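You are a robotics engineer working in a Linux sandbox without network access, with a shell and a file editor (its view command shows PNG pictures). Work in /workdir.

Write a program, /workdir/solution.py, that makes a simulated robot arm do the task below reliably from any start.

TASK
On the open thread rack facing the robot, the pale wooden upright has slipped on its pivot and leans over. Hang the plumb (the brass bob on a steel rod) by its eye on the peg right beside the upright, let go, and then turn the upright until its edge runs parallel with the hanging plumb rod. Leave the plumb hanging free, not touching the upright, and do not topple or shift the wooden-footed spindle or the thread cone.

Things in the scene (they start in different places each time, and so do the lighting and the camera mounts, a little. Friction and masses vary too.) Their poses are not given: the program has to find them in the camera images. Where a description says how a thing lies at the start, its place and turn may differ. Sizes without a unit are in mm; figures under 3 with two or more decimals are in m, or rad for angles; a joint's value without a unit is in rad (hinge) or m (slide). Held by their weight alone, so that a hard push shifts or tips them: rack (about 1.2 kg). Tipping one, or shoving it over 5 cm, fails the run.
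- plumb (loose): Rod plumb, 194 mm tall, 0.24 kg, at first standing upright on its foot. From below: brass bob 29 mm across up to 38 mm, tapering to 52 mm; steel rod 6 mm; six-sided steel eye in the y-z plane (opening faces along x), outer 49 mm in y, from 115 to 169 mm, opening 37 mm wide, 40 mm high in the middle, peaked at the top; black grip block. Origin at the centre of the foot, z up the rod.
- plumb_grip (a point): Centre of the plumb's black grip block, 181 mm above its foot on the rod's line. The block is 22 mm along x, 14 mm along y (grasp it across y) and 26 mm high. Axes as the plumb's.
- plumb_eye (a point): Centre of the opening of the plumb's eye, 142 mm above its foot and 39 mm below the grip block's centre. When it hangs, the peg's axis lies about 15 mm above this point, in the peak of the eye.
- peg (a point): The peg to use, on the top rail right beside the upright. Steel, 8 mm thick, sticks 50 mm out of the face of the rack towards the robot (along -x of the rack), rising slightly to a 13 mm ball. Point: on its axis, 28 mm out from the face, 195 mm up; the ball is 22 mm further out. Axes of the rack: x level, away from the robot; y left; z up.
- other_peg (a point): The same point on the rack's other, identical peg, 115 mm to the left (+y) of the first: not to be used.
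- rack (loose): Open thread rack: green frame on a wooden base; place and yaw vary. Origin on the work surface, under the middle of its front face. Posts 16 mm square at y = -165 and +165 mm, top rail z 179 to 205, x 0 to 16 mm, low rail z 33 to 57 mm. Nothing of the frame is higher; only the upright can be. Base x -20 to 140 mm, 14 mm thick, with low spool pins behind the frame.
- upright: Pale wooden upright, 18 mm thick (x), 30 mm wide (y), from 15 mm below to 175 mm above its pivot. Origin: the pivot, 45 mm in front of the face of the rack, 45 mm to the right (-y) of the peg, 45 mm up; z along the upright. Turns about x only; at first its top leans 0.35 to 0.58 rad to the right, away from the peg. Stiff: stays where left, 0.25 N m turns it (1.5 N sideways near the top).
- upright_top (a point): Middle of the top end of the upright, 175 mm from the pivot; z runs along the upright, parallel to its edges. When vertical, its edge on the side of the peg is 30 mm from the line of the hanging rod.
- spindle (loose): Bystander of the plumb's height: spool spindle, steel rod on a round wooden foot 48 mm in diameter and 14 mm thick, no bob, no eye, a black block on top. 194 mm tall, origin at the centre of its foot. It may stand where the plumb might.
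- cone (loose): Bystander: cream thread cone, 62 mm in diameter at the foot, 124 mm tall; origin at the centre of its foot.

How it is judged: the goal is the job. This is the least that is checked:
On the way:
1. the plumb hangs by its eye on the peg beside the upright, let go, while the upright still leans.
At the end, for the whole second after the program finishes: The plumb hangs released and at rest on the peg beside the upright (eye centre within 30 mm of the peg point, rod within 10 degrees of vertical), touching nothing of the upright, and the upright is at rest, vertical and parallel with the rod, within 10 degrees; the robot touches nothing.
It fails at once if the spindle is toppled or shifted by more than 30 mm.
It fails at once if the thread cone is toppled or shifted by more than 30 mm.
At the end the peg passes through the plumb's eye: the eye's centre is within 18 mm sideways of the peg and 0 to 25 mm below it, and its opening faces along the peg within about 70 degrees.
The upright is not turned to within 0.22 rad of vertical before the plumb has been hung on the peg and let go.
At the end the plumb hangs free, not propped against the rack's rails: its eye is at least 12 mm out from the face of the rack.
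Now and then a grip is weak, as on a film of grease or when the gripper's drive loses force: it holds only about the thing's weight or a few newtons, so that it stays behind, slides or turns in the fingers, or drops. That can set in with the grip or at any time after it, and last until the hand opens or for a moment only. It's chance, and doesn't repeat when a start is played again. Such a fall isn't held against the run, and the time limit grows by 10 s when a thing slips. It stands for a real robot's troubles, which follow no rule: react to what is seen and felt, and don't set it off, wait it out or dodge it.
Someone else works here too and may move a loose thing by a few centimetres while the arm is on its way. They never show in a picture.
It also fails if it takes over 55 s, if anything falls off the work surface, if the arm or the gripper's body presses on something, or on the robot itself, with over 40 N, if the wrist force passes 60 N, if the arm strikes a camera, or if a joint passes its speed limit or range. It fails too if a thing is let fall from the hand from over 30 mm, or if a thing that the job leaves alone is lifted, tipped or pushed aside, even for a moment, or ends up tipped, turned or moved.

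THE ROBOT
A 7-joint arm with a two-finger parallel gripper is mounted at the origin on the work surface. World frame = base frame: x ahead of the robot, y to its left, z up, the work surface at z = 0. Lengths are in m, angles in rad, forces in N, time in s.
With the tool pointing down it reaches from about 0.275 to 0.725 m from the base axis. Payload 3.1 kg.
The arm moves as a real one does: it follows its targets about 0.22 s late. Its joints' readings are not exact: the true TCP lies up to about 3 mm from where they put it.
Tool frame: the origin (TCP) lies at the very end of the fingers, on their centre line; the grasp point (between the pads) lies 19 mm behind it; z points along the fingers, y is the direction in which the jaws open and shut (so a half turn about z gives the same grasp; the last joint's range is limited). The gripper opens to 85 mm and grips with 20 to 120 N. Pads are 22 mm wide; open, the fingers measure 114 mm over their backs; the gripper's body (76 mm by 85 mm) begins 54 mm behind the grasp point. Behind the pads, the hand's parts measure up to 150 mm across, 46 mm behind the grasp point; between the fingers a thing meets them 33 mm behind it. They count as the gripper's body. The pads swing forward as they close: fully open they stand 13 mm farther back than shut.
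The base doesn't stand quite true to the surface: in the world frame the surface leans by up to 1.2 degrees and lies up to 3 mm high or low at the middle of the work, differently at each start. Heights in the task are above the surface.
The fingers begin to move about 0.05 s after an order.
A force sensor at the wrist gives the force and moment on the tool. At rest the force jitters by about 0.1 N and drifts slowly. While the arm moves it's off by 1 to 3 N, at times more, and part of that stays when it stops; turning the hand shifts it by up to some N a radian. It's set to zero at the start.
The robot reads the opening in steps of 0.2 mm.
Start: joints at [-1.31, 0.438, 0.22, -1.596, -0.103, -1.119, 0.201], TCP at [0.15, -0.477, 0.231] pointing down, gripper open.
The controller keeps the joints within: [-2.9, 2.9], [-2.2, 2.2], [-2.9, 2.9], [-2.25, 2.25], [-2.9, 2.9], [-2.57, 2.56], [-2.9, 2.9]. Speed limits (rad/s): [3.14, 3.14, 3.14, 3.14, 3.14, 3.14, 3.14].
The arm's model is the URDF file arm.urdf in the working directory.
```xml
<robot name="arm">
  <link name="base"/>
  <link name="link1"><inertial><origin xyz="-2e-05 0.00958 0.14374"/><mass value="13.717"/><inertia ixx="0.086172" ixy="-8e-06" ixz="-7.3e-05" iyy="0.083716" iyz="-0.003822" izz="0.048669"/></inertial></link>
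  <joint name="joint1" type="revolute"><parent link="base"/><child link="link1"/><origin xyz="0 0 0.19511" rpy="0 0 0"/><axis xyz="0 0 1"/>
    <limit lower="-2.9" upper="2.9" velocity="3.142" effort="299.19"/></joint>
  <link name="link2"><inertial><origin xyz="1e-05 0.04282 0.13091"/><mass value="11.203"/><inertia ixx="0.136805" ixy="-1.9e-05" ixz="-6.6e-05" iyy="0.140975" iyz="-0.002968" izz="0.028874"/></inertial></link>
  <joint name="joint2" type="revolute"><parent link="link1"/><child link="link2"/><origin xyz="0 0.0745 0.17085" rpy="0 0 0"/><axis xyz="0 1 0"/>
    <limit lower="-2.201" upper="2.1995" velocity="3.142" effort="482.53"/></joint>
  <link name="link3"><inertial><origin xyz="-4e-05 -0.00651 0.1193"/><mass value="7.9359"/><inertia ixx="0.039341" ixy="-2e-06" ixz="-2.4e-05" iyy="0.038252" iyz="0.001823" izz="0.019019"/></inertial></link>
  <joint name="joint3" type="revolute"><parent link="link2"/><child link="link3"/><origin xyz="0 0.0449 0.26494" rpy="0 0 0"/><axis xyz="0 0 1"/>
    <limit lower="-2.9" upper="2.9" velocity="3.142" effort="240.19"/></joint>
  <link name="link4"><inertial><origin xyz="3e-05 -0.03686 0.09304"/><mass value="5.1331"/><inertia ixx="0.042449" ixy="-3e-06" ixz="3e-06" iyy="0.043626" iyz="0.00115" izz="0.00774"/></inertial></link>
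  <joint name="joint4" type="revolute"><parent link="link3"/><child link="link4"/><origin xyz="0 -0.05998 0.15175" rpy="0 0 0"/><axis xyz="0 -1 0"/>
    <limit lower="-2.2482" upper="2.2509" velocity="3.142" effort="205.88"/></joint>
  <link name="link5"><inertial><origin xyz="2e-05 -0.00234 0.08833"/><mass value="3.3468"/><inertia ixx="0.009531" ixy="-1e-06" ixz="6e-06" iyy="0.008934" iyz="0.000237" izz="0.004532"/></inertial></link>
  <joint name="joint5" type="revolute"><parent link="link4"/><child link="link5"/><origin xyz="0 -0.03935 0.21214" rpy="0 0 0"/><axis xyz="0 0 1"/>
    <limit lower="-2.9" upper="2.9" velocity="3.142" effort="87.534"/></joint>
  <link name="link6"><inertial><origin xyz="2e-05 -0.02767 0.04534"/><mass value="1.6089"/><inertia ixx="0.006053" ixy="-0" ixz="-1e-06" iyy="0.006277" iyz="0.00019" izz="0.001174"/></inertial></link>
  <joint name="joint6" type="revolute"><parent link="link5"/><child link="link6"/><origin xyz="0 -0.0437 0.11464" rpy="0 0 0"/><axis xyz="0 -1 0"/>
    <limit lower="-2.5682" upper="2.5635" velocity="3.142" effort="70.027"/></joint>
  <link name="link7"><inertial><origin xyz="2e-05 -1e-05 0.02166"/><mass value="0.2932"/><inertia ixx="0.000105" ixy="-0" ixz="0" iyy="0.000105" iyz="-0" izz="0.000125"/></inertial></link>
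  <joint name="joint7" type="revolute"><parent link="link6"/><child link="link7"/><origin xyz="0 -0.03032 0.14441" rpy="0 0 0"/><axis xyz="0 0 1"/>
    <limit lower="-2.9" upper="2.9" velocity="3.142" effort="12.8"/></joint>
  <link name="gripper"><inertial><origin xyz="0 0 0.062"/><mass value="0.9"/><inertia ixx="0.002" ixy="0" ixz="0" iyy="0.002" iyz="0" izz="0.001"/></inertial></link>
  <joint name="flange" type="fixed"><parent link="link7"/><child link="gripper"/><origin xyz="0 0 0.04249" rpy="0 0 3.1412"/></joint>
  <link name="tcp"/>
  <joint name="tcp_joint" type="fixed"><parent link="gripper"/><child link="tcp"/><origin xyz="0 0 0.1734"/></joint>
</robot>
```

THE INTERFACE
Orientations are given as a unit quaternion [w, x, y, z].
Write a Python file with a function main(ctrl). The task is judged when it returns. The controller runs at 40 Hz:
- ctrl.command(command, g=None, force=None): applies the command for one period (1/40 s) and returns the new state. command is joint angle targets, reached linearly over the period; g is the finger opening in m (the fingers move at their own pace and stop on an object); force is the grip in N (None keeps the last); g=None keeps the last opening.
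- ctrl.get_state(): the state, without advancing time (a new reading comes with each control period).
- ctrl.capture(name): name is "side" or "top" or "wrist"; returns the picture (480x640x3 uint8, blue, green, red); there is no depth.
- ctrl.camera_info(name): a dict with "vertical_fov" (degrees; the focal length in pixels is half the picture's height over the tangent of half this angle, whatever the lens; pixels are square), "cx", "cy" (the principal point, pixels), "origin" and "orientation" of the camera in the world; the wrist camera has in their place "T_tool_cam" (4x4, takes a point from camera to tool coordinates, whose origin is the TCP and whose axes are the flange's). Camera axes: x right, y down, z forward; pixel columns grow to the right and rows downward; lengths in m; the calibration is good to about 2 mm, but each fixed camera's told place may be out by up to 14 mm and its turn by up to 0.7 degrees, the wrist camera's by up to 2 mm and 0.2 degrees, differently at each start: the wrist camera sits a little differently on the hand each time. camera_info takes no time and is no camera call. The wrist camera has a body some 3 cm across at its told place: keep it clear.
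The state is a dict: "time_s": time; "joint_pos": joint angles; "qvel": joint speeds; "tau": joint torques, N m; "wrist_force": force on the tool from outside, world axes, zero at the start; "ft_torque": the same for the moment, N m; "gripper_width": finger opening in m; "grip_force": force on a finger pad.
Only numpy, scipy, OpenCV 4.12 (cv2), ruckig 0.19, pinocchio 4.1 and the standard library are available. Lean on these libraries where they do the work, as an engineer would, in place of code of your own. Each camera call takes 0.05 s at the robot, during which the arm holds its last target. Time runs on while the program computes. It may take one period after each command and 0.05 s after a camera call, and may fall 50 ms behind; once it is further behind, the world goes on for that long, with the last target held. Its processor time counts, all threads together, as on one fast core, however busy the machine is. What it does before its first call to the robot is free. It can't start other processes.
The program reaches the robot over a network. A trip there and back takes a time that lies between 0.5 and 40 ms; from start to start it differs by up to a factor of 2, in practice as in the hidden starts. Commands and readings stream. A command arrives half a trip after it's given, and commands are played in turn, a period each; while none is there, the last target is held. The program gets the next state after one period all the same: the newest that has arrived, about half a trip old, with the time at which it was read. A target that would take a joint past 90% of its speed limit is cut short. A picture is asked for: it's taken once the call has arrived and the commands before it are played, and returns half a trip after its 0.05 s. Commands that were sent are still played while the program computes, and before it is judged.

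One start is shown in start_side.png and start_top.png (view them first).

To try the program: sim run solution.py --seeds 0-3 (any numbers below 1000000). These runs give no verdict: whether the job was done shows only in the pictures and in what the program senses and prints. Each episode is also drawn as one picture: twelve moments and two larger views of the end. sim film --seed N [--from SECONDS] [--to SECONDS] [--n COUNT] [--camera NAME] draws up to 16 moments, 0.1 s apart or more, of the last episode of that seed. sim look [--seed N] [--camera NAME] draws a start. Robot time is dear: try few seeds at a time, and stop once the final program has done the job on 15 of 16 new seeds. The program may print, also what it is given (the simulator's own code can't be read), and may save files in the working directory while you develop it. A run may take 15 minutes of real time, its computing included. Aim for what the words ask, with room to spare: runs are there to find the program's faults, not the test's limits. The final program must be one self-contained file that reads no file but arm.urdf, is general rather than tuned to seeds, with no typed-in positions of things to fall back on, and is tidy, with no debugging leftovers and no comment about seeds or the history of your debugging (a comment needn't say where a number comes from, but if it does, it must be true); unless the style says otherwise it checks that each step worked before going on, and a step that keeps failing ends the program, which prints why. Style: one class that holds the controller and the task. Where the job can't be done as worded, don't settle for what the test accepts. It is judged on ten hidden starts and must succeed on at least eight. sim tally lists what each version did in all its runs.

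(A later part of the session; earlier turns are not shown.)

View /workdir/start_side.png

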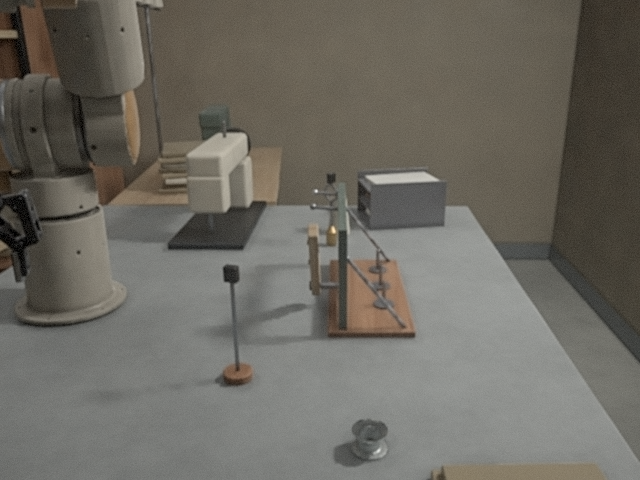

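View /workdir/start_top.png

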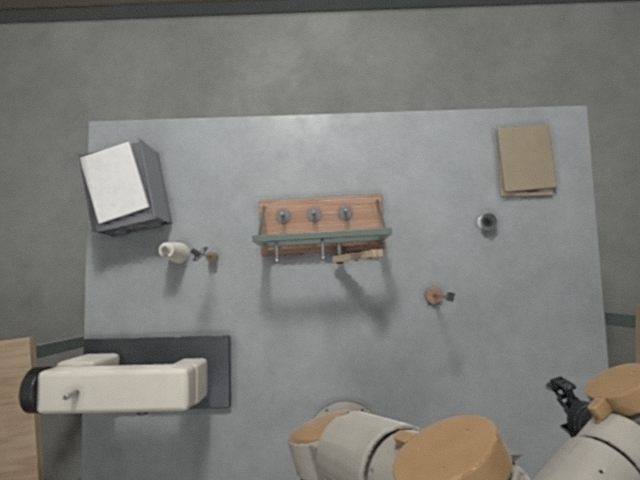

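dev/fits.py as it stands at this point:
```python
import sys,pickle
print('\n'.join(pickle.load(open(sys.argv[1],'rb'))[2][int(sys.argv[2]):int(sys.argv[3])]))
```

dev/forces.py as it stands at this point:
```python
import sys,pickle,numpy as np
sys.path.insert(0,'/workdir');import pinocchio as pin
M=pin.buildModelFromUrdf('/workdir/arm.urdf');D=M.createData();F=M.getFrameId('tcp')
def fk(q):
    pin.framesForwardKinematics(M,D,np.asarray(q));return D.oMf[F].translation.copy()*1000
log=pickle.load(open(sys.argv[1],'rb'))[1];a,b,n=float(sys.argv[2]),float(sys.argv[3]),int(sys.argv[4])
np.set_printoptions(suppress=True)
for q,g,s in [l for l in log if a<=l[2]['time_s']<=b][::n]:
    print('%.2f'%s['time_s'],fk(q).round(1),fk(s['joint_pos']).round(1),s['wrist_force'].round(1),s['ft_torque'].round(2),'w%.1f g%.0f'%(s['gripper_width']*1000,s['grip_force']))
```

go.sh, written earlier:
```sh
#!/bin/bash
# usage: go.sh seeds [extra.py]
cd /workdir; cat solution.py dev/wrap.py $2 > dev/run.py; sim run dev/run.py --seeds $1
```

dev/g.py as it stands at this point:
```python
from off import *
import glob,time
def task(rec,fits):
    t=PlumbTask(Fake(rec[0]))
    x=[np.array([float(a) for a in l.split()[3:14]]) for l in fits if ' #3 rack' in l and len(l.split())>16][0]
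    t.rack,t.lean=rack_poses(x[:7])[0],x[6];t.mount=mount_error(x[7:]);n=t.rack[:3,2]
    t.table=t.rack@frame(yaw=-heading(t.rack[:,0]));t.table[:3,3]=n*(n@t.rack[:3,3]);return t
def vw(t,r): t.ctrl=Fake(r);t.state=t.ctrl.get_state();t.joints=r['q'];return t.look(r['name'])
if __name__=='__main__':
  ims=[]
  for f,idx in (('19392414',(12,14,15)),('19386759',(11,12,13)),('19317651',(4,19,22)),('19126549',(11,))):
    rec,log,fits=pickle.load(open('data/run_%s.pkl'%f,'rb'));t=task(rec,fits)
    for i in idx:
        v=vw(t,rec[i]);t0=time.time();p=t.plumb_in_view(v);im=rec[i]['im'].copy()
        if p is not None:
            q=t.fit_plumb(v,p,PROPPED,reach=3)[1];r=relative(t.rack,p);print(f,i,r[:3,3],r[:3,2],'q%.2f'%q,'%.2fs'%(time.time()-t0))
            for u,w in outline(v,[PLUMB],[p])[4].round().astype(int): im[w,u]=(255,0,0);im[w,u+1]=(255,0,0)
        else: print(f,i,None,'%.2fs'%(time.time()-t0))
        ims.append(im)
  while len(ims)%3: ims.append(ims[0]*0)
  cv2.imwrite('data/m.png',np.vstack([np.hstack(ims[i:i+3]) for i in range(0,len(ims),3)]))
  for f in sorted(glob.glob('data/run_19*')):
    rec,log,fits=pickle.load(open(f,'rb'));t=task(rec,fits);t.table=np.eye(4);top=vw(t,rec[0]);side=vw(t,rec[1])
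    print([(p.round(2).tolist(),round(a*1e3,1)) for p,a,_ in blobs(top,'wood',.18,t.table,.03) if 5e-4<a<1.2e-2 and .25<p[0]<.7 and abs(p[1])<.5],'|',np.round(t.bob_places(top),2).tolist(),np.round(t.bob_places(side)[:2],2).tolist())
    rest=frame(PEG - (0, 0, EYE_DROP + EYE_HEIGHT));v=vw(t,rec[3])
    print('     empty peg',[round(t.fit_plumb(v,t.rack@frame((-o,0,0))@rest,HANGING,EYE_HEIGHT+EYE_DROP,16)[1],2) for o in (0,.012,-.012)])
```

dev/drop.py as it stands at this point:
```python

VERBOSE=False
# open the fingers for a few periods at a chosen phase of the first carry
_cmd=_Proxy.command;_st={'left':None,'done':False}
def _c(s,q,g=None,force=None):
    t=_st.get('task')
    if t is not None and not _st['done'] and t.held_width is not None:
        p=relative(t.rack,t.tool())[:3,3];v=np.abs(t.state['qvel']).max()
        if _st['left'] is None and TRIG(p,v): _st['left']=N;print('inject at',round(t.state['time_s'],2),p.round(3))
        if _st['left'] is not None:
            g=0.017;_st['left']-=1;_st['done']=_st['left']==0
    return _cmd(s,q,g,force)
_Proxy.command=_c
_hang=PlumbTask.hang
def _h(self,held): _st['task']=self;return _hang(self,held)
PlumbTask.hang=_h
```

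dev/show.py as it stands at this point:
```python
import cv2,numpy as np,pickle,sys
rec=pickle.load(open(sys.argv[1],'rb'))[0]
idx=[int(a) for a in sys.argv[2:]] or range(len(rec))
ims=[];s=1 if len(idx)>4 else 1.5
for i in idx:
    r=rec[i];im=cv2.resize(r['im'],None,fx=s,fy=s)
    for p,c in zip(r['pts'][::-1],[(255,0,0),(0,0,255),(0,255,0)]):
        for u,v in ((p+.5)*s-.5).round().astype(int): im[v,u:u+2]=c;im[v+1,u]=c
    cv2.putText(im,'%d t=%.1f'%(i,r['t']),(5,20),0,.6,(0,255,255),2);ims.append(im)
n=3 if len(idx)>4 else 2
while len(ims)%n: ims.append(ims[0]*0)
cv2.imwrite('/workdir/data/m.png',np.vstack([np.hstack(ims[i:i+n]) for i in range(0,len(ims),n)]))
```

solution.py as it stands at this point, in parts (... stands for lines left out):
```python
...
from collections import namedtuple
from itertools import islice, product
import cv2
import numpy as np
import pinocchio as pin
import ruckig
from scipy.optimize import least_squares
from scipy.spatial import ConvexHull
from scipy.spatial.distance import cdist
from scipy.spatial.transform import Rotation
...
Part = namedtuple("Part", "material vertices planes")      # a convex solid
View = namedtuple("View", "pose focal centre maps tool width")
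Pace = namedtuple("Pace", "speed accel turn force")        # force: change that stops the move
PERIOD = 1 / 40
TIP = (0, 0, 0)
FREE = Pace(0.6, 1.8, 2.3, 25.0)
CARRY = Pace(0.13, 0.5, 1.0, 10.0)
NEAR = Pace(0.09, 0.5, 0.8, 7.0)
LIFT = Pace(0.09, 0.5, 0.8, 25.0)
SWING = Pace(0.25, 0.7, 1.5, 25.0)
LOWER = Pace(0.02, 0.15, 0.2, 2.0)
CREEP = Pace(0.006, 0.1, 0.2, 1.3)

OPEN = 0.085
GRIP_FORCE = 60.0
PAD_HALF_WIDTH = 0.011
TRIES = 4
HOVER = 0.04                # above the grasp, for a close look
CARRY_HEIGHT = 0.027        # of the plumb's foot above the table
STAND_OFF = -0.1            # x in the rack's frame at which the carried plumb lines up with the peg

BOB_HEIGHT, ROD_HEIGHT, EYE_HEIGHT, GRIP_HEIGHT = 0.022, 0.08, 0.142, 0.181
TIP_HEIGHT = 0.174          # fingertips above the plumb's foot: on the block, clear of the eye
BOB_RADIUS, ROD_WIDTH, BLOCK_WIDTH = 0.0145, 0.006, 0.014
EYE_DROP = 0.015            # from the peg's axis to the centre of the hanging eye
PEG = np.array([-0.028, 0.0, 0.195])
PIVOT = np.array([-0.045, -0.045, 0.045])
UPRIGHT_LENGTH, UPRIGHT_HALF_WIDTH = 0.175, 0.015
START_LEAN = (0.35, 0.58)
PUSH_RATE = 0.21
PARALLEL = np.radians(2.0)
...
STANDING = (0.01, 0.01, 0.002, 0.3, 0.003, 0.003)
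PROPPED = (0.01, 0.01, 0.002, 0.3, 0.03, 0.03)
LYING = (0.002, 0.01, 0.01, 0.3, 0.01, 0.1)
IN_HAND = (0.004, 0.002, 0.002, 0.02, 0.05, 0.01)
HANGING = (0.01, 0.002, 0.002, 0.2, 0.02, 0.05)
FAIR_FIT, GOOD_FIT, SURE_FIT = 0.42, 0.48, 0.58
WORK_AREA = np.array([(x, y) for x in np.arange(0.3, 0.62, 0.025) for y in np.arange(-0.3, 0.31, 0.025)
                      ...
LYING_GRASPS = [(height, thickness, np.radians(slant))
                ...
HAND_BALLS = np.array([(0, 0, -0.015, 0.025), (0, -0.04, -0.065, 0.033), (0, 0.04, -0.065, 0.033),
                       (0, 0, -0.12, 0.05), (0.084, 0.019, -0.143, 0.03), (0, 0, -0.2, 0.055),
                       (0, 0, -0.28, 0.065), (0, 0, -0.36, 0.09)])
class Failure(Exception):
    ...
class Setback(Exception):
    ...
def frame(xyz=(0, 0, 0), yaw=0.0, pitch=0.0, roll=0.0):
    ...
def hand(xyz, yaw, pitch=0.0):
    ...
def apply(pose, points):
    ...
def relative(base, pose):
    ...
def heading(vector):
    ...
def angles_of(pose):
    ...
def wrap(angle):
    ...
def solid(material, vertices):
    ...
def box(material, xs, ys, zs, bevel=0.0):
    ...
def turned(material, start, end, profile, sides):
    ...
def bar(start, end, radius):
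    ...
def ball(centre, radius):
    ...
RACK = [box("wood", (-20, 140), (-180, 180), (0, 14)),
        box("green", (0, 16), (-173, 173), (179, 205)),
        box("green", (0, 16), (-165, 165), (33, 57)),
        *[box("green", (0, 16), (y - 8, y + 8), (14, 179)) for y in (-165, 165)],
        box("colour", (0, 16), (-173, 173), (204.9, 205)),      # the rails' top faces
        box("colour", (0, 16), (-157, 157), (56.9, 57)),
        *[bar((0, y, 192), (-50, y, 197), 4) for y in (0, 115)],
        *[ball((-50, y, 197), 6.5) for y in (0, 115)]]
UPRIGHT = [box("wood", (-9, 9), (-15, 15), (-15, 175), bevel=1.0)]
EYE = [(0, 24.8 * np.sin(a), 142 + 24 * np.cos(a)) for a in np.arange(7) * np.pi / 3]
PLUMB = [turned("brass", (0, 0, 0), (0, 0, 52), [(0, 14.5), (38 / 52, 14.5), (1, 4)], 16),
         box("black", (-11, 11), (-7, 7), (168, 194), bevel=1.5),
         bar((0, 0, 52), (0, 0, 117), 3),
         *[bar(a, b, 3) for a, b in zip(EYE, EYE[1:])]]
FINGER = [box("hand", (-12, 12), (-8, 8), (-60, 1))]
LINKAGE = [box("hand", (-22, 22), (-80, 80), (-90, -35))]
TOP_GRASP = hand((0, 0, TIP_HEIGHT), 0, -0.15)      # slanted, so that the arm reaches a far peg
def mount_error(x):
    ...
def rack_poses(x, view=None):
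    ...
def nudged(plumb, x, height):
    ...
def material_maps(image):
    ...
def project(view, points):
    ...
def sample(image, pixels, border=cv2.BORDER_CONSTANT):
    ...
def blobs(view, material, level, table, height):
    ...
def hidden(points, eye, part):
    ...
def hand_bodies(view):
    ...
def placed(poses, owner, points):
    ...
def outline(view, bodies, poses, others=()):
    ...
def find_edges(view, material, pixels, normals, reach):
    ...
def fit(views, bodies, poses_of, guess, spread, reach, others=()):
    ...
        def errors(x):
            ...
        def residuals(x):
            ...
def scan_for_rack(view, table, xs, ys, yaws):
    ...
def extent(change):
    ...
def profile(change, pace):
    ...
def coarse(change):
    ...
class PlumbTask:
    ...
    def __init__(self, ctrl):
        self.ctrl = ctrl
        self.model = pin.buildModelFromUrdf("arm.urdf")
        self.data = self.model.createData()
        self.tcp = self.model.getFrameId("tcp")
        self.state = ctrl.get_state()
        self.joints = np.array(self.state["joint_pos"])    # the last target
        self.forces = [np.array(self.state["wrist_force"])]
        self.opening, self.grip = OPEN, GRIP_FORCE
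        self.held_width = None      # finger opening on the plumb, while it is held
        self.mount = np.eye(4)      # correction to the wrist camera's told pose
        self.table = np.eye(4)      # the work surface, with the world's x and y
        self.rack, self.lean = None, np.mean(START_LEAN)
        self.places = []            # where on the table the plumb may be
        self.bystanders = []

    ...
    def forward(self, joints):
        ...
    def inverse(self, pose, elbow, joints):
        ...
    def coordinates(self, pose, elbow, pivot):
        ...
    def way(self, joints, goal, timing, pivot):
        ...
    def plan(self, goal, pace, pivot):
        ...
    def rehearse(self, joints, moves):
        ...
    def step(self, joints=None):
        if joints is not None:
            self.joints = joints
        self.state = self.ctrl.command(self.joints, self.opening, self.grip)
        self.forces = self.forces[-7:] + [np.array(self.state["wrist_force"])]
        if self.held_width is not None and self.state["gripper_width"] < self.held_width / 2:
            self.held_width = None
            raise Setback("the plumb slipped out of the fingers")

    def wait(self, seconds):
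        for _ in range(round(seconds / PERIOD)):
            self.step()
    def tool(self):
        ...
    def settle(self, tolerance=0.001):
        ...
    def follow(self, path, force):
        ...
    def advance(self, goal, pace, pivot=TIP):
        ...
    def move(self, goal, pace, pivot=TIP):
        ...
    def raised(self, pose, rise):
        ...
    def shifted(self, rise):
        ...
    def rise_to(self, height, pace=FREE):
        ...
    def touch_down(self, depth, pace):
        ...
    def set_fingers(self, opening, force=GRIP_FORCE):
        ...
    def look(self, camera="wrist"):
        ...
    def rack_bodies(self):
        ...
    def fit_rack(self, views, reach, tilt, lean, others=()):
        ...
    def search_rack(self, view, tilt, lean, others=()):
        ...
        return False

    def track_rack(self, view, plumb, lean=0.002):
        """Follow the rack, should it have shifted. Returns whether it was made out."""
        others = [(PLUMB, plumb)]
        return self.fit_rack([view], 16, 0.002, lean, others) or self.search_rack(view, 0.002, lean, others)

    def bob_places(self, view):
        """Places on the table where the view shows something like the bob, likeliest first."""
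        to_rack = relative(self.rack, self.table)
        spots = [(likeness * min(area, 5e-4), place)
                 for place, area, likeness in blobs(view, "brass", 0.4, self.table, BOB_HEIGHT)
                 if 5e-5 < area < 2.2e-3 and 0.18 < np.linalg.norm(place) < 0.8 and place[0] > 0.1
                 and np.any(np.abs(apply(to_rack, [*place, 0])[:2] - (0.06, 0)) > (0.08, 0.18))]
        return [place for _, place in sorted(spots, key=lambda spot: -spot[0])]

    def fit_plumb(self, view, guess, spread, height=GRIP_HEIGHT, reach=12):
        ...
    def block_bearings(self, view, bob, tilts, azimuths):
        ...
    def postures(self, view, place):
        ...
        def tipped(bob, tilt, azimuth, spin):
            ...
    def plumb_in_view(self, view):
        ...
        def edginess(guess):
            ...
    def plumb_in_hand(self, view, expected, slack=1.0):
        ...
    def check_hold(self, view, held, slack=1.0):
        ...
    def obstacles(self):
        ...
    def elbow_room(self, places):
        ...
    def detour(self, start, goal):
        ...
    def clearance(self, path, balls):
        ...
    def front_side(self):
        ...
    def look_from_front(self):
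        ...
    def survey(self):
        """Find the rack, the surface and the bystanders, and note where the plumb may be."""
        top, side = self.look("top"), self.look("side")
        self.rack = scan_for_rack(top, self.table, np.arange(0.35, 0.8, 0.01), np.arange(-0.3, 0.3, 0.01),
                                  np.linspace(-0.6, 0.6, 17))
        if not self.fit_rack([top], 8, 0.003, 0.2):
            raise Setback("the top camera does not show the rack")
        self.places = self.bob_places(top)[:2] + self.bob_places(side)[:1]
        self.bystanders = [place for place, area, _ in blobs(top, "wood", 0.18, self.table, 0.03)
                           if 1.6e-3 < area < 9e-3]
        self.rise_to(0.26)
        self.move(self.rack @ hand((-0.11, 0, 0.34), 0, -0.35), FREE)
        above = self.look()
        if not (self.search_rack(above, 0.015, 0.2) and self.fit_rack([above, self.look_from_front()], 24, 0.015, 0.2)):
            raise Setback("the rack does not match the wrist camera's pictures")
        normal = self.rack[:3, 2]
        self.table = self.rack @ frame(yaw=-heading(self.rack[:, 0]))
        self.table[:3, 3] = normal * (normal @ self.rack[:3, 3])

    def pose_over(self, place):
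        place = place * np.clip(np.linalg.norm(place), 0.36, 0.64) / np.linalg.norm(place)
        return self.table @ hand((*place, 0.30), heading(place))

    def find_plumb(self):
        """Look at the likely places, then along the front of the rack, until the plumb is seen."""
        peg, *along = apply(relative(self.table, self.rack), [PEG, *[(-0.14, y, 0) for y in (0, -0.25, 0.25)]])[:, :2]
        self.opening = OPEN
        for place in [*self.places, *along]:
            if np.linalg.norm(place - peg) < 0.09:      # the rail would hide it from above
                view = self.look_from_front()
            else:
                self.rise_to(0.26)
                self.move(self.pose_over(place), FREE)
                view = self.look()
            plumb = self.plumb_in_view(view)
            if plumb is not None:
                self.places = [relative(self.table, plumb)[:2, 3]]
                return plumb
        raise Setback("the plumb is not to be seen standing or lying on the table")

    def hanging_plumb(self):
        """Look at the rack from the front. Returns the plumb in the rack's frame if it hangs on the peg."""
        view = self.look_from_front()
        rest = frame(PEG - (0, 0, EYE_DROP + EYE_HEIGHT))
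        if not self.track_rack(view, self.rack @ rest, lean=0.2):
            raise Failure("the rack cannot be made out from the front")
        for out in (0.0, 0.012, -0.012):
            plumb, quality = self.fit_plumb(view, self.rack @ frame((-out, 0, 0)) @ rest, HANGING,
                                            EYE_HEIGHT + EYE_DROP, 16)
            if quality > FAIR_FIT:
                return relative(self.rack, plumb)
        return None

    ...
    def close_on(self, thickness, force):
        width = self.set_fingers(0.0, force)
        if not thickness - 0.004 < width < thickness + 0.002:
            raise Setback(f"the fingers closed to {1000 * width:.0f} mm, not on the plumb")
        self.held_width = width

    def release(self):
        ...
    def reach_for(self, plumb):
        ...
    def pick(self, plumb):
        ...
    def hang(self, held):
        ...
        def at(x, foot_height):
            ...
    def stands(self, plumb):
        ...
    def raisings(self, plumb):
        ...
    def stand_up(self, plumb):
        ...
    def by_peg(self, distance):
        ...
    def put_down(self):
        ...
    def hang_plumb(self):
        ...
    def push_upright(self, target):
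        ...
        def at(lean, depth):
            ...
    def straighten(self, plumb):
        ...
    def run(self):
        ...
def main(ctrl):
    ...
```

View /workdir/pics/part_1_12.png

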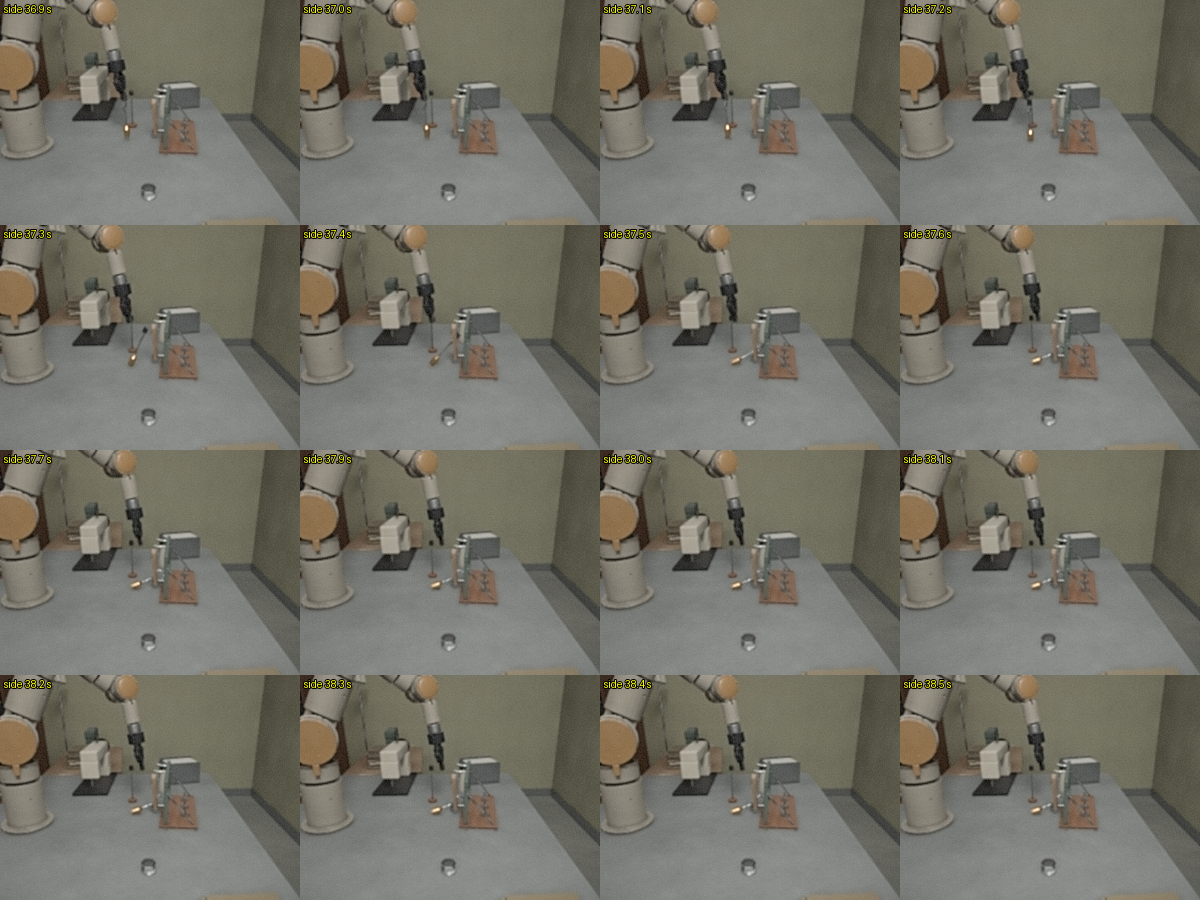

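```bash
cd /workdir; python3 - <<'E'
s=open('solution.py').read()
def rep(a,b,n=1):
    global s
    assert s.count(a)>=1,a
    s=s.replace(a,b)
a=s.index("    def find_plumb(");b=s.index("    def hanging_plumb(")
s=s[:a]+'''    def find_plumb(self):
        """Look at the likely places, then along the front of the rack, until the plumb is seen."""
        peg, *along = apply(relative(self.table, self.rack), [PEG, *[(-0.125, y, 0) for y in (0, -0.25, 0.25)]])[:, :2]
        in_the_open = [place for place in self.places if np.linalg.norm(place - peg) > 0.08]
        self.opening = OPEN
        for place in in_the_open + along:
            self.rise_to(0.26)
            self.move(self.pose_over(place), FREE)
            plumb = self.plumb_in_view(self.look())
            if plumb is not None:
                self.places = [relative(self.table, plumb)[:2, 3]]
                return plumb
        raise Setback("the plumb is not to be seen standing or lying on the table")

'''+s[b:]
rep('''        to_rack = relative(self.rack, self.table)
        spots''','''        spots''')
rep('''                 if 5e-5 < area < 2.2e-3 and 0.18 < np.linalg.norm(place) < 0.8 and place[0] > 0.1
                 and np.any(np.abs(apply(to_rack, [*place, 0])[:2] - (0.06, 0)) > (0.08, 0.18))]''','''                 if 5e-5 < area < 2.2e-3 and place[0] > 0.24 and np.linalg.norm(place) < 0.8
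                 and not self.under_rack(place, 0.0)]''')
rep('''    def bob_places(''','''    def under_rack(self, place, margin):
        x, y, _ = apply(relative(self.rack, self.table), [*place, 0])
        return abs(x - 0.06) < 0.08 + margin and abs(y) < 0.18 + margin

    def bob_places(''')
rep('''blobs(top, "wood", 0.18, self.table, 0.03)
                           if 1.6e-3 < area < 9e-3]''','''blobs(top, "wood", 0.13, self.table, 0.03)
                           if 1.7e-3 < area < 9e-3 and not self.under_rack(place, 0.03)]''')
rep('''            raise Setback("the plumb slipped out of the fingers")
''','''            raise Setback("the plumb slipped out of the fingers")
        if self.held_width is not None and self.firm and self.state["grip_force"] < self.grip / 4:
            self.firm = False
            raise Setback("the grip has lost its force")
''')
rep('''        self.held_width = width
''','''        self.held_width, self.firm = width, True
''')
rep('''        self.mount = np''','''        self.firm = False           # whether that grip has kept its force
        self.mount = np''')
rep("CARRY_HEIGHT = 0.027 ","CARRY_HEIGHT = 0.025 ")
open('solution.py','w').write(s)
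s=open('dev/g.py').read().replace("'wood',.18","'wood',.13").replace("and abs(p[1])<.5]","and abs(p[1])<.5 and not t.under_rack(p,.03)]").replace("round(a*1e3,1)","round(float(a)*1e3,1)").replace("    print('     empty","    if 0: print('     empty")
open('dev/g.py','w').write(s)
E
(cd dev; python3 g.py | tail -n +11); echo 'VERBOSE=False' > dev/quiet.py; dev/go.sh 20-27 dev/quiet.py
```

```text
[([0.66, 0.36], 3.4), ([0.47, 0.32], 1.2), ([0.41, -0.22], 2.5)] | [[0.47, 0.32]] [[0.45, 0.36]]
[([0.63, 0.33], 3.1), ([0.45, -0.14], 1.0), ([0.39, 0.24], 2.5)] | [[0.45, -0.14], [0.64, 0.35]] [[0.44, -0.14], [0.52, 0.37]]
[([0.56, 0.41], 3.9), ([0.44, 0.25], 0.9), ([0.42, -0.23], 2.6)] | [[0.44, 0.25], [0.58, -0.14], [0.56, 0.4], [0.56, 0.42]] [[0.44, 0.24], [0.56, 0.24]]
[([0.55, 0.38], 2.9), ([0.45, -0.25], 2.6), ([0.43, 0.21], 1.0)] | [[0.43, 0.21], [0.6, -0.14], [0.61, -0.22], [0.6, -0.22], [0.61, -0.19]] [[0.44, 0.22], [0.61, 0.07]]
[([0.62, 0.4], 3.5), ([0.57, -0.16], 1.2), ([0.45, 0.24], 2.5)] | [[0.57, -0.16], [0.57, 0.05]] [[0.56, -0.16], [0.54, 0.47]]
[([0.64, 0.39], 2.8), ([0.49, 0.14], 0.8), ([0.46, -0.25], 2.4)] | [[0.49, 0.14]] [[0.49, 0.11], [0.69, 0.25]]
[([0.6, 0.39], 2.7), ([0.53, -0.07], 0.8), ([0.46, 0.27], 2.4)] | [[0.53, -0.07]] [[0.52, -0.07], [0.57, 0.43]]
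[([0.61, 0.36], 2.5), ([0.51, 0.28], 0.9), ([0.42, -0.2], 2.4)] | [[0.51, 0.28], [0.57, -0.14]] [[0.59, -0.21]]
seed 20: ran (34.92 s, 1.49 s of it while the program computed)
  peaks (forces smoothed over 0.04 s; joint_speed as a share of its limit): {'wrist_N': 4.21, 'joint_speed': 0.67}; upsets: ['plumb was moved 26 mm at 10.1 s']
  printed:
    The upright leans 20.9 degrees from the rod.
    The upright leans 0.2 degrees from the rod.
    Done: the plumb hangs on the peg and the upright is parallel with it.
    end 33.525
    /workdir/data/run_19674333.pkl
seed 21: ran (33.4 s, 1.19 s of it while the program computed)
  peaks (forces smoothed over 0.04 s; joint_speed as a share of its limit): {'wrist_N': 5.12, 'joint_speed': 0.73}
  printed:
    The upright leans 24.1 degrees from the rod.
    The upright leans 0.5 degrees from the rod.
    Done: the plumb hangs on the peg and the upright is parallel with it.
    end 32.0167
    /workdir/data/run_19671652.pkl
seed 22: ran (34.35 s, 1.25 s of it while the program computed)
  peaks (forces smoothed over 0.04 s; joint_speed as a share of its limit): {'wrist_N': 4.13, 'joint_speed': 0.66}
  printed:
    The upright leans 32.3 degrees from the rod.
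    The upright leans -0.3 degrees from the rod.
    Done: the plumb hangs on the peg and the upright is parallel with it.
    end 32.9667
    /workdir/data/run_19672197.pkl
seed 23: ran (37.48 s, 1.31 s of it while the program computed)
  peaks (forces smoothed over 0.04 s; joint_speed as a share of its limit): {'wrist_N': 4.15, 'joint_speed': 0.68}; upsets: ['plumb was moved 27 mm at 9.4 s']
  printed:
    The upright leans 29.1 degrees from the rod.
    The upright leans 0.7 degrees from the rod.
    Done: the plumb hangs on the peg and the upright is parallel with it.
    end 36.0917
    /workdir/data/run_19676137.pkl
seed 24: ran (42.38 s, 1.32 s of it while the program computed)
  peaks (forces smoothed over 0.04 s; joint_speed as a share of its limit): {'wrist_N': 5.23, 'joint_speed': 0.68}; upsets: ['plumb was moved 35 mm at 9.1 s']
  printed:
    Setback: the grip has lost its force.
    While putting it down, the plumb slipped out of the fingers.
    The upright leans 22.1 degrees from the rod.
    The upright leans -0.0 degrees from the rod.
    Done: the plumb hangs on the peg and the upright is parallel with it.
    end 40.9917
    /workdir/data/run_19736147.pkl
seed 25: ran (33.99 s, 1.07 s of it while the program computed)
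  peaks (forces smoothed over 0.04 s; joint_speed as a share of its limit): {'wrist_N': 6.23, 'joint_speed': 0.72}
  printed:
    The upright leans 25.4 degrees from the rod.
    The upright leans 0.6 degrees from the rod.
    Done: the plumb hangs on the peg and the upright is parallel with it.
    end 32.6083
    /workdir/data/run_19717641.pkl
seed 26: ran (34.39 s, 1.23 s of it while the program computed)
  peaks (forces smoothed over 0.04 s; joint_speed as a share of its limit): {'wrist_N': 5.03, 'joint_speed': 0.66}
  printed:
    The upright leans 31.8 degrees from the rod.
    The upright leans 0.1 degrees from the rod.
    Done: the plumb hangs on the peg and the upright is parallel with it.
    end 33.0083
    /workdir/data/run_19722216.pkl
seed 27: ran (35.53 s, 1.32 s of it while the program computed)
  peaks (forces smoothed over 0.04 s; joint_speed as a share of its limit): {'wrist_N': 5.06, 'joint_speed': 0.69}; upsets: ['plumb was moved 32 mm at 9.6 s']
  printed:
    The upright leans 26.1 degrees from the rod.
    The upright leans 0.8 degrees from the rod.
    Done: the plumb hangs on the peg and the upright is parallel with it.
    end 34.125
    /workdir/data/run_19722115.pkl
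seed 20 drawn, picture: /workdir/pics/film_32_20.png
seed 21 drawn, picture: /workdir/pics/film_32_21.png
seed 22 drawn, picture: /workdir/pics/film_32_22.png
seed 23 drawn, picture: /workdir/pics/film_32_23.png
seed 24 drawn, picture: /workdir/pics/film_32_24.png
seed 25 drawn, picture: /workdir/pics/film_32_25.png
seed 26 drawn, picture: /workdir/pics/film_32_26.png
seed 27 drawn, picture: /workdir/pics/film_32_27.png
8 run
```

```bash
cd /workdir; python3 - <<'E'
import pickle
log=pickle.load(open('data/run_19736147.pkl','rb'))[1]
t=[l[2]['time_s'] for l in log if l[2]['grip_force']>30];print(t[0],[a for a,b in zip(t,t[1:]) if b-a>1])
E
python3 dev/fits.py data/run_19736147.pkl 3 20
cat > dev/margins.py <<'E'
import pickle,sys,re,numpy as np,cv2
ims=[]
for f in sys.argv[1:]:
    rec,log,fits=pickle.load(open(f,'rb'));best={};rk=[]
    for l in fits:
        s=dict((k,float(v)) for k,v in re.findall(r'(br|bl|st|gr|wo)(\d\.\d\d)',l));g=lambda k:s.get(k,0);i=int(l.split()[1][1:])
        if 'plumb' in l: best[i]=max(best.get(i,0),min((g('br')+g('bl')+g('st'))/3,3*g('st'),2*g('bl')))
        else: rk.append(g('gr')+g('wo')+.5*g('st'))
    R=[[float(a) for a in l.split()[3:7]] for l in fits if 'rack' in l]
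    print(f[-12:-4],' '.join('%.2f'%v for v in best.values()),'| rack min %.2f'%min(rk),'| shift mm',(1000*np.subtract(R[-1],R[-2])).round(1),R[-1][:2])
    ims.append(rec[-1]['im'][60:400,100:540])
while len(ims)%4: ims.append(ims[0]*0)
cv2.imwrite('/workdir/data/m.png',np.vstack([np.hstack(ims[i:i+4]) for i in range(0,len(ims),4)]))
E
python3 dev/margins.py data/run_196*.pkl data/run_197*.pkl
```

View /workdir/data/m.png

```text
12.3333 [16.6167]
  t8.5 #4 plumb -0.0007 0.0004 -0.0003 0.2757 -0.0005 -0.0010 br0.74 bl0.85 st0.57 0.06s
  t8.5 #4 plumb -0.0006 0.0005 -0.0003 0.0226 -0.0005 -0.0010 br0.63 bl0.85 st0.55 0.03s
  t9.8 #5 plumb -0.0043 -0.0026 0.0000 0.0239 0.0000 -0.0000 st0.11 0.05s
  t9.8 #5 plumb -0.0003 0.0008 -0.0004 0.2180 -0.0002 -0.0007 br0.62 bl0.76 st0.56 0.05s
  t9.8 #5 plumb -0.0000 0.0006 -0.0006 -0.0269 -0.0002 -0.0006 br0.73 bl0.53 st0.55 0.05s
  t10.8 #6 plumb -0.0001 0.0006 -0.0010 0.0482 -0.0002 0.0009 br0.64 bl0.63 st0.61 0.04s
  t11.9 #7 plumb -0.0004 0.0001 -0.0011 -0.0344 -0.0003 0.0013 br0.86 bl0.88 st0.52 0.05s
  t12.5 #8 plumb -0.0006 -0.0002 -0.0004 0.0001 -0.0082 0.0000 br0.64 bl0.88 st0.61 0.04s
  t13.4 #9 plumb -0.0002 -0.0001 -0.0005 0.0004 0.0004 0.0000 br0.61 bl1.00 st0.72 0.05s
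  t20.2 #10 plumb 0.0005 -0.0006 -0.0004 -0.2283 0.0001 0.0004 br0.76 bl0.92 st0.67 0.05s
  t20.2 #10 plumb 0.0006 -0.0004 -0.0004 0.0203 0.0001 0.0004 br0.71 bl0.96 st0.67 0.04s
  t21.4 #11 plumb -0.0004 -0.0003 -0.0006 -0.0090 -0.0004 0.0006 br0.71 bl0.74 st0.70 0.04s
  t22.5 #12 plumb -0.0005 0.0001 -0.0007 -0.0219 -0.0005 0.0004 br0.66 bl0.84 st0.56 0.04s
  t23.1 #13 plumb -0.0007 -0.0001 -0.0002 -0.0002 -0.0093 0.0013 br0.64 bl0.88 st0.73 0.04s
  t24.1 #14 plumb -0.0002 -0.0001 -0.0004 -0.0001 -0.0010 0.0006 br0.64 bl0.88 st0.72 0.04s
  t25.1 #15 plumb -0.0001 -0.0000 -0.0004 -0.0000 0.0001 0.0005 br0.61 bl0.88 st0.76 0.04s
  t25.1 #15 rack  0.6746 0.0149 0.0014 0.0067 -0.0048 0.0167 0.3886 gr0.69 wo0.88 st0.59 0.14s
19671652 0.77 0.66 0.63 0.71 0.68 0.73 0.73 0.90 0.59 0.68 | rack min 1.71 | shift mm [-0.1  0.2  0.1 -0.5] [0.6192, -0.0051]
19672197 0.64 0.67 0.69 0.77 0.71 0.72 0.55 0.87 0.63 0.63 | rack min 1.46 | shift mm [ 0.1  0.1 -0.2  1.9] [0.6499, -0.0122]
19674333 0.73 0.73 0.71 0.66 0.75 0.78 0.74 0.68 0.90 0.65 0.61 | rack min 1.75 | shift mm [-0.2  0.2  0.   1. ] [0.4886, -0.031]
19676137 0.60 0.64 0.68 0.68 0.72 0.74 0.73 0.79 0.87 0.66 0.64 | rack min 1.68 | shift mm [-0.1  0.1 -0.1 -1.7] [0.6536, 0.0975]
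19717641 0.65 0.71 0.71 0.78 0.80 0.68 0.69 0.82 0.59 0.60 | rack min 1.69 | shift mm [-0.4  0.2  0.4 -1.2] [0.4939, 0.0041]
19722115 0.64 0.77 0.75 0.68 0.64 0.61 0.69 0.61 0.82 0.56 0.62 | rack min 1.59 | shift mm [-0.4  0.1  0.4 -0.6] [0.6841, 0.0948]
19722216 0.74 0.75 0.77 0.88 0.87 0.83 0.82 0.95 0.60 0.66 | rack min 1.77 | shift mm [ 0.2  0.6 -0.1  1.3] [0.6344, -0.0977]
19736147 0.72 0.65 0.63 0.75 0.71 0.78 0.78 0.72 0.69 0.75 0.75 0.75 0.75 0.81 0.54 0.56 | rack min 1.56 | shift mm [ 0.1  0.3  0.  -0.3] [0.6752, 0.0155]
```

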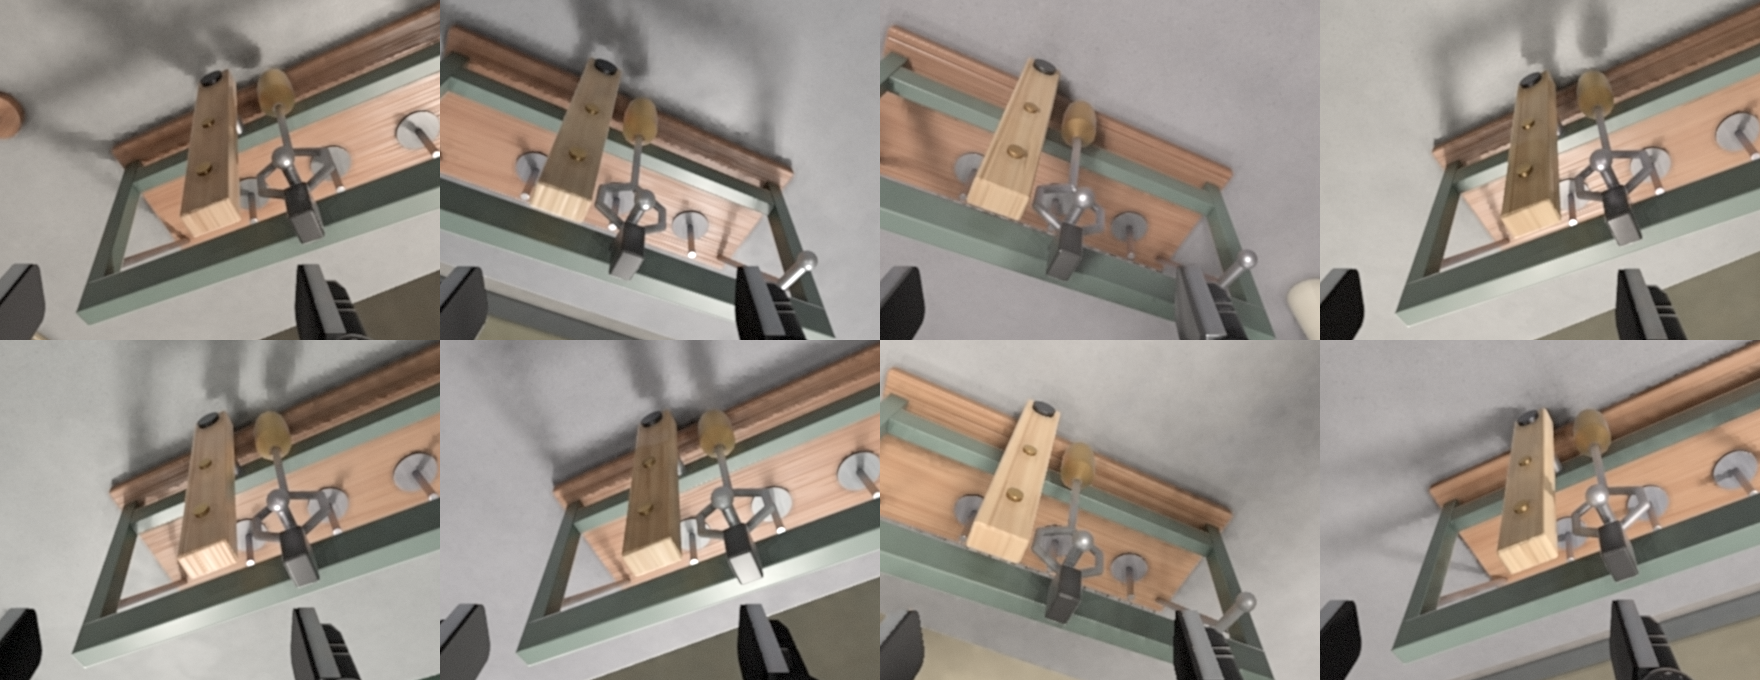

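```bash
cd /workdir; python3 dev/forces.py data/run_19736147.pkl 16.4 18.2 2; sim film --seed 24 --from 16.4 --to 18.0 --n 12 --camera wrist
```

```text
16.42 [548.7  -3.1 199.1] [543.   -8.8 198.5] [ 0.9 -0.7 -2.9] [0.04 0.17 0.04] w12.6 g60
16.47 [549.   -2.9 199.1] [545.   -6.7 198.6] [ 1.3 -1.4 -2.9] [0.03 0.16 0.05] w12.6 g60
16.52 [550.   -2.3 199.2] [546.3  -5.3 198.6] [ 0.4 -1.2 -2.1] [0.02 0.18 0.04] w12.6 g60
16.57 [552.2  -1.1 199.2] [547.1  -4.5 198.7] [ 0.  -1.7 -2.2] [0.   0.2  0.04] w12.6 g60
16.62 [555.4   0.6 199.2] [547.6  -4.  198.9] [-0.  -1.5 -2.7] [-0.03  0.23  0.03] w13.3 g32
16.67 [559.4   2.9 199.3] [548.4  -3.5 199.1] [-0.5 -1.4 -1.8] [-0.03  0.22  0.05] w13.4 g25
16.72 [563.6   5.2 199.4] [549.7  -3.  199.4] [-0.7 -1.8 -1.3] [-0.05  0.23  0.04] w13.4 g20
16.77 [567.6   7.4 199.4] [551.9  -1.9 199.6] [-0.8 -1.7  0.1] [-0.05  0.19  0.04] w12.3 g0
16.82 [567.6   7.4 199.4] [554.9  -0.2 199.9] [-0.1 -1.3  0.2] [-0.04  0.16  0.03] w4.3 g0
16.87 [567.6   7.4 199.4] [558.4   1.9 199.8] [ 0.2 -1.9 -0.1] [-0.03  0.15  0.04] w0.2 g0
16.92 [567.6   7.4 199.4] [561.8   4.1 199.6] [ 0.2 -2.2  0.2] [-0.01  0.12  0.04] w0.0 g0
16.97 [567.6   7.4 199.4] [564.3   5.8 199.2] [ 0.3 -1.8 -0.2] [0.01 0.11 0.04] w0.0 g0
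17.02 [567.6   7.4 199.4] [565.5   6.7 199. ] [ 0.6 -1.2 -0.1] [-0.02  0.12  0.04] w0.0 g0
17.07 [567.6   7.4 199.4] [566.    7.2 198.8] [ 0.  -1.4 -0.2] [-0.02  0.15  0.03] w0.0 g0
17.12 [567.6   7.4 199.4] [566.3   7.5 198.8] [ 0.1 -1.2 -0.3] [-0.02  0.15  0.04] w0.0 g0
17.17 [567.6   7.4 199.4] [566.6   7.7 199. ] [ 0.4 -1.5 -0.1] [-0.02  0.14  0.04] w0.0 g0
17.22 [567.6   7.4 199.4] [566.9   7.7 199.2] [ 0.4 -1.2 -0. ] [-0.02  0.15  0.04] w0.0 g0
17.27 [567.6   7.4 199.4] [567.2   7.5 199.4] [ 0.2 -1.5 -0.2] [-0.03  0.14  0.04] w0.0 g0
17.32 [567.6   7.4 199.4] [567.3   7.4 199.5] [-0.1 -1.4 -0.1] [-0.02  0.15  0.03] w0.0 g0
17.37 [567.6   7.4 199.4] [567.4   7.4 199.5] [-0.2 -1.5 -0.2] [-0.03  0.14  0.04] w0.0 g0
17.42 [567.6   7.4 199.4] [567.4   7.3 199.5] [-0.2 -1.6 -0.2] [-0.03  0.15  0.05] w0.8 g0
17.47 [567.6   7.4 199.4] [567.5   7.3 199.5] [-0.  -1.6 -0.2] [-0.03  0.14  0.04] w1.7 g0
17.52 [567.6   7.4 199.4] [567.5   7.3 199.5] [-0.  -1.6 -0.1] [-0.03  0.15  0.05] w2.7 g0
17.57 [567.6   7.4 199.4] [567.5   7.3 199.5] [-0.1 -1.4 -0.2] [-0.03  0.15  0.04] w3.5 g0
17.62 [567.6   7.4 199.4] [567.5   7.2 199.5] [-0.1 -1.4 -0.3] [-0.03  0.15  0.04] w4.4 g0
17.67 [567.6   7.4 199.4] [567.6   7.3 199.5] [-0.2 -1.2 -0.2] [-0.02  0.15  0.05] w7.4 g0
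17.72 [567.6   7.4 199.4] [567.6   7.2 199.5] [-0.1 -1.4 -0.2] [-0.02  0.14  0.04] w14.5 g0
17.77 [567.6   7.4 199.4] [567.6   7.2 199.5] [-0.1 -1.4 -0.1] [-0.02  0.15  0.04] w22.1 g0
17.82 [567.6   7.4 199.4] [567.6   7.2 199.5] [-0.1 -1.3 -0.2] [-0.03  0.15  0.04] w29.5 g0
17.87 [567.6   7.4 199.4] [567.6   7.2 199.5] [-0.  -1.4 -0.2] [-0.03  0.15  0.04] w35.5 g0
17.92 [567.6   7.4 199.4] [567.6   7.2 199.5] [-0.1 -1.5 -0.1] [-0.03  0.15  0.04] w36.0 g0
17.97 [567.6   7.4 199.4] [567.6   7.2 199.5] [-0.1 -1.5 -0.1] [-0.03  0.15  0.03] w36.0 g0
18.02 [567.6   7.4 199.6] [567.6   7.2 199.5] [-0.1 -1.4 -0.2] [-0.02  0.15  0.04] w36.0 g0
18.07 [567.5   7.4 200.6] [567.6   7.2 199.5] [-0.1 -1.2 -0.1] [-0.03  0.14  0.04] w36.0 g0
18.12 [567.1   7.4 203.1] [567.6   7.2 199.5] [-0.1 -1.3 -0.3] [-0.02  0.15  0.04] w36.0 g0
18.17 [566.5   7.3 207.3] [567.6   7.2 199.5] [ 0.2 -1.4 -0.2] [-0.02  0.12  0.04] w36.0 g0
picture: /workdir/pics/part_2_24.png
```

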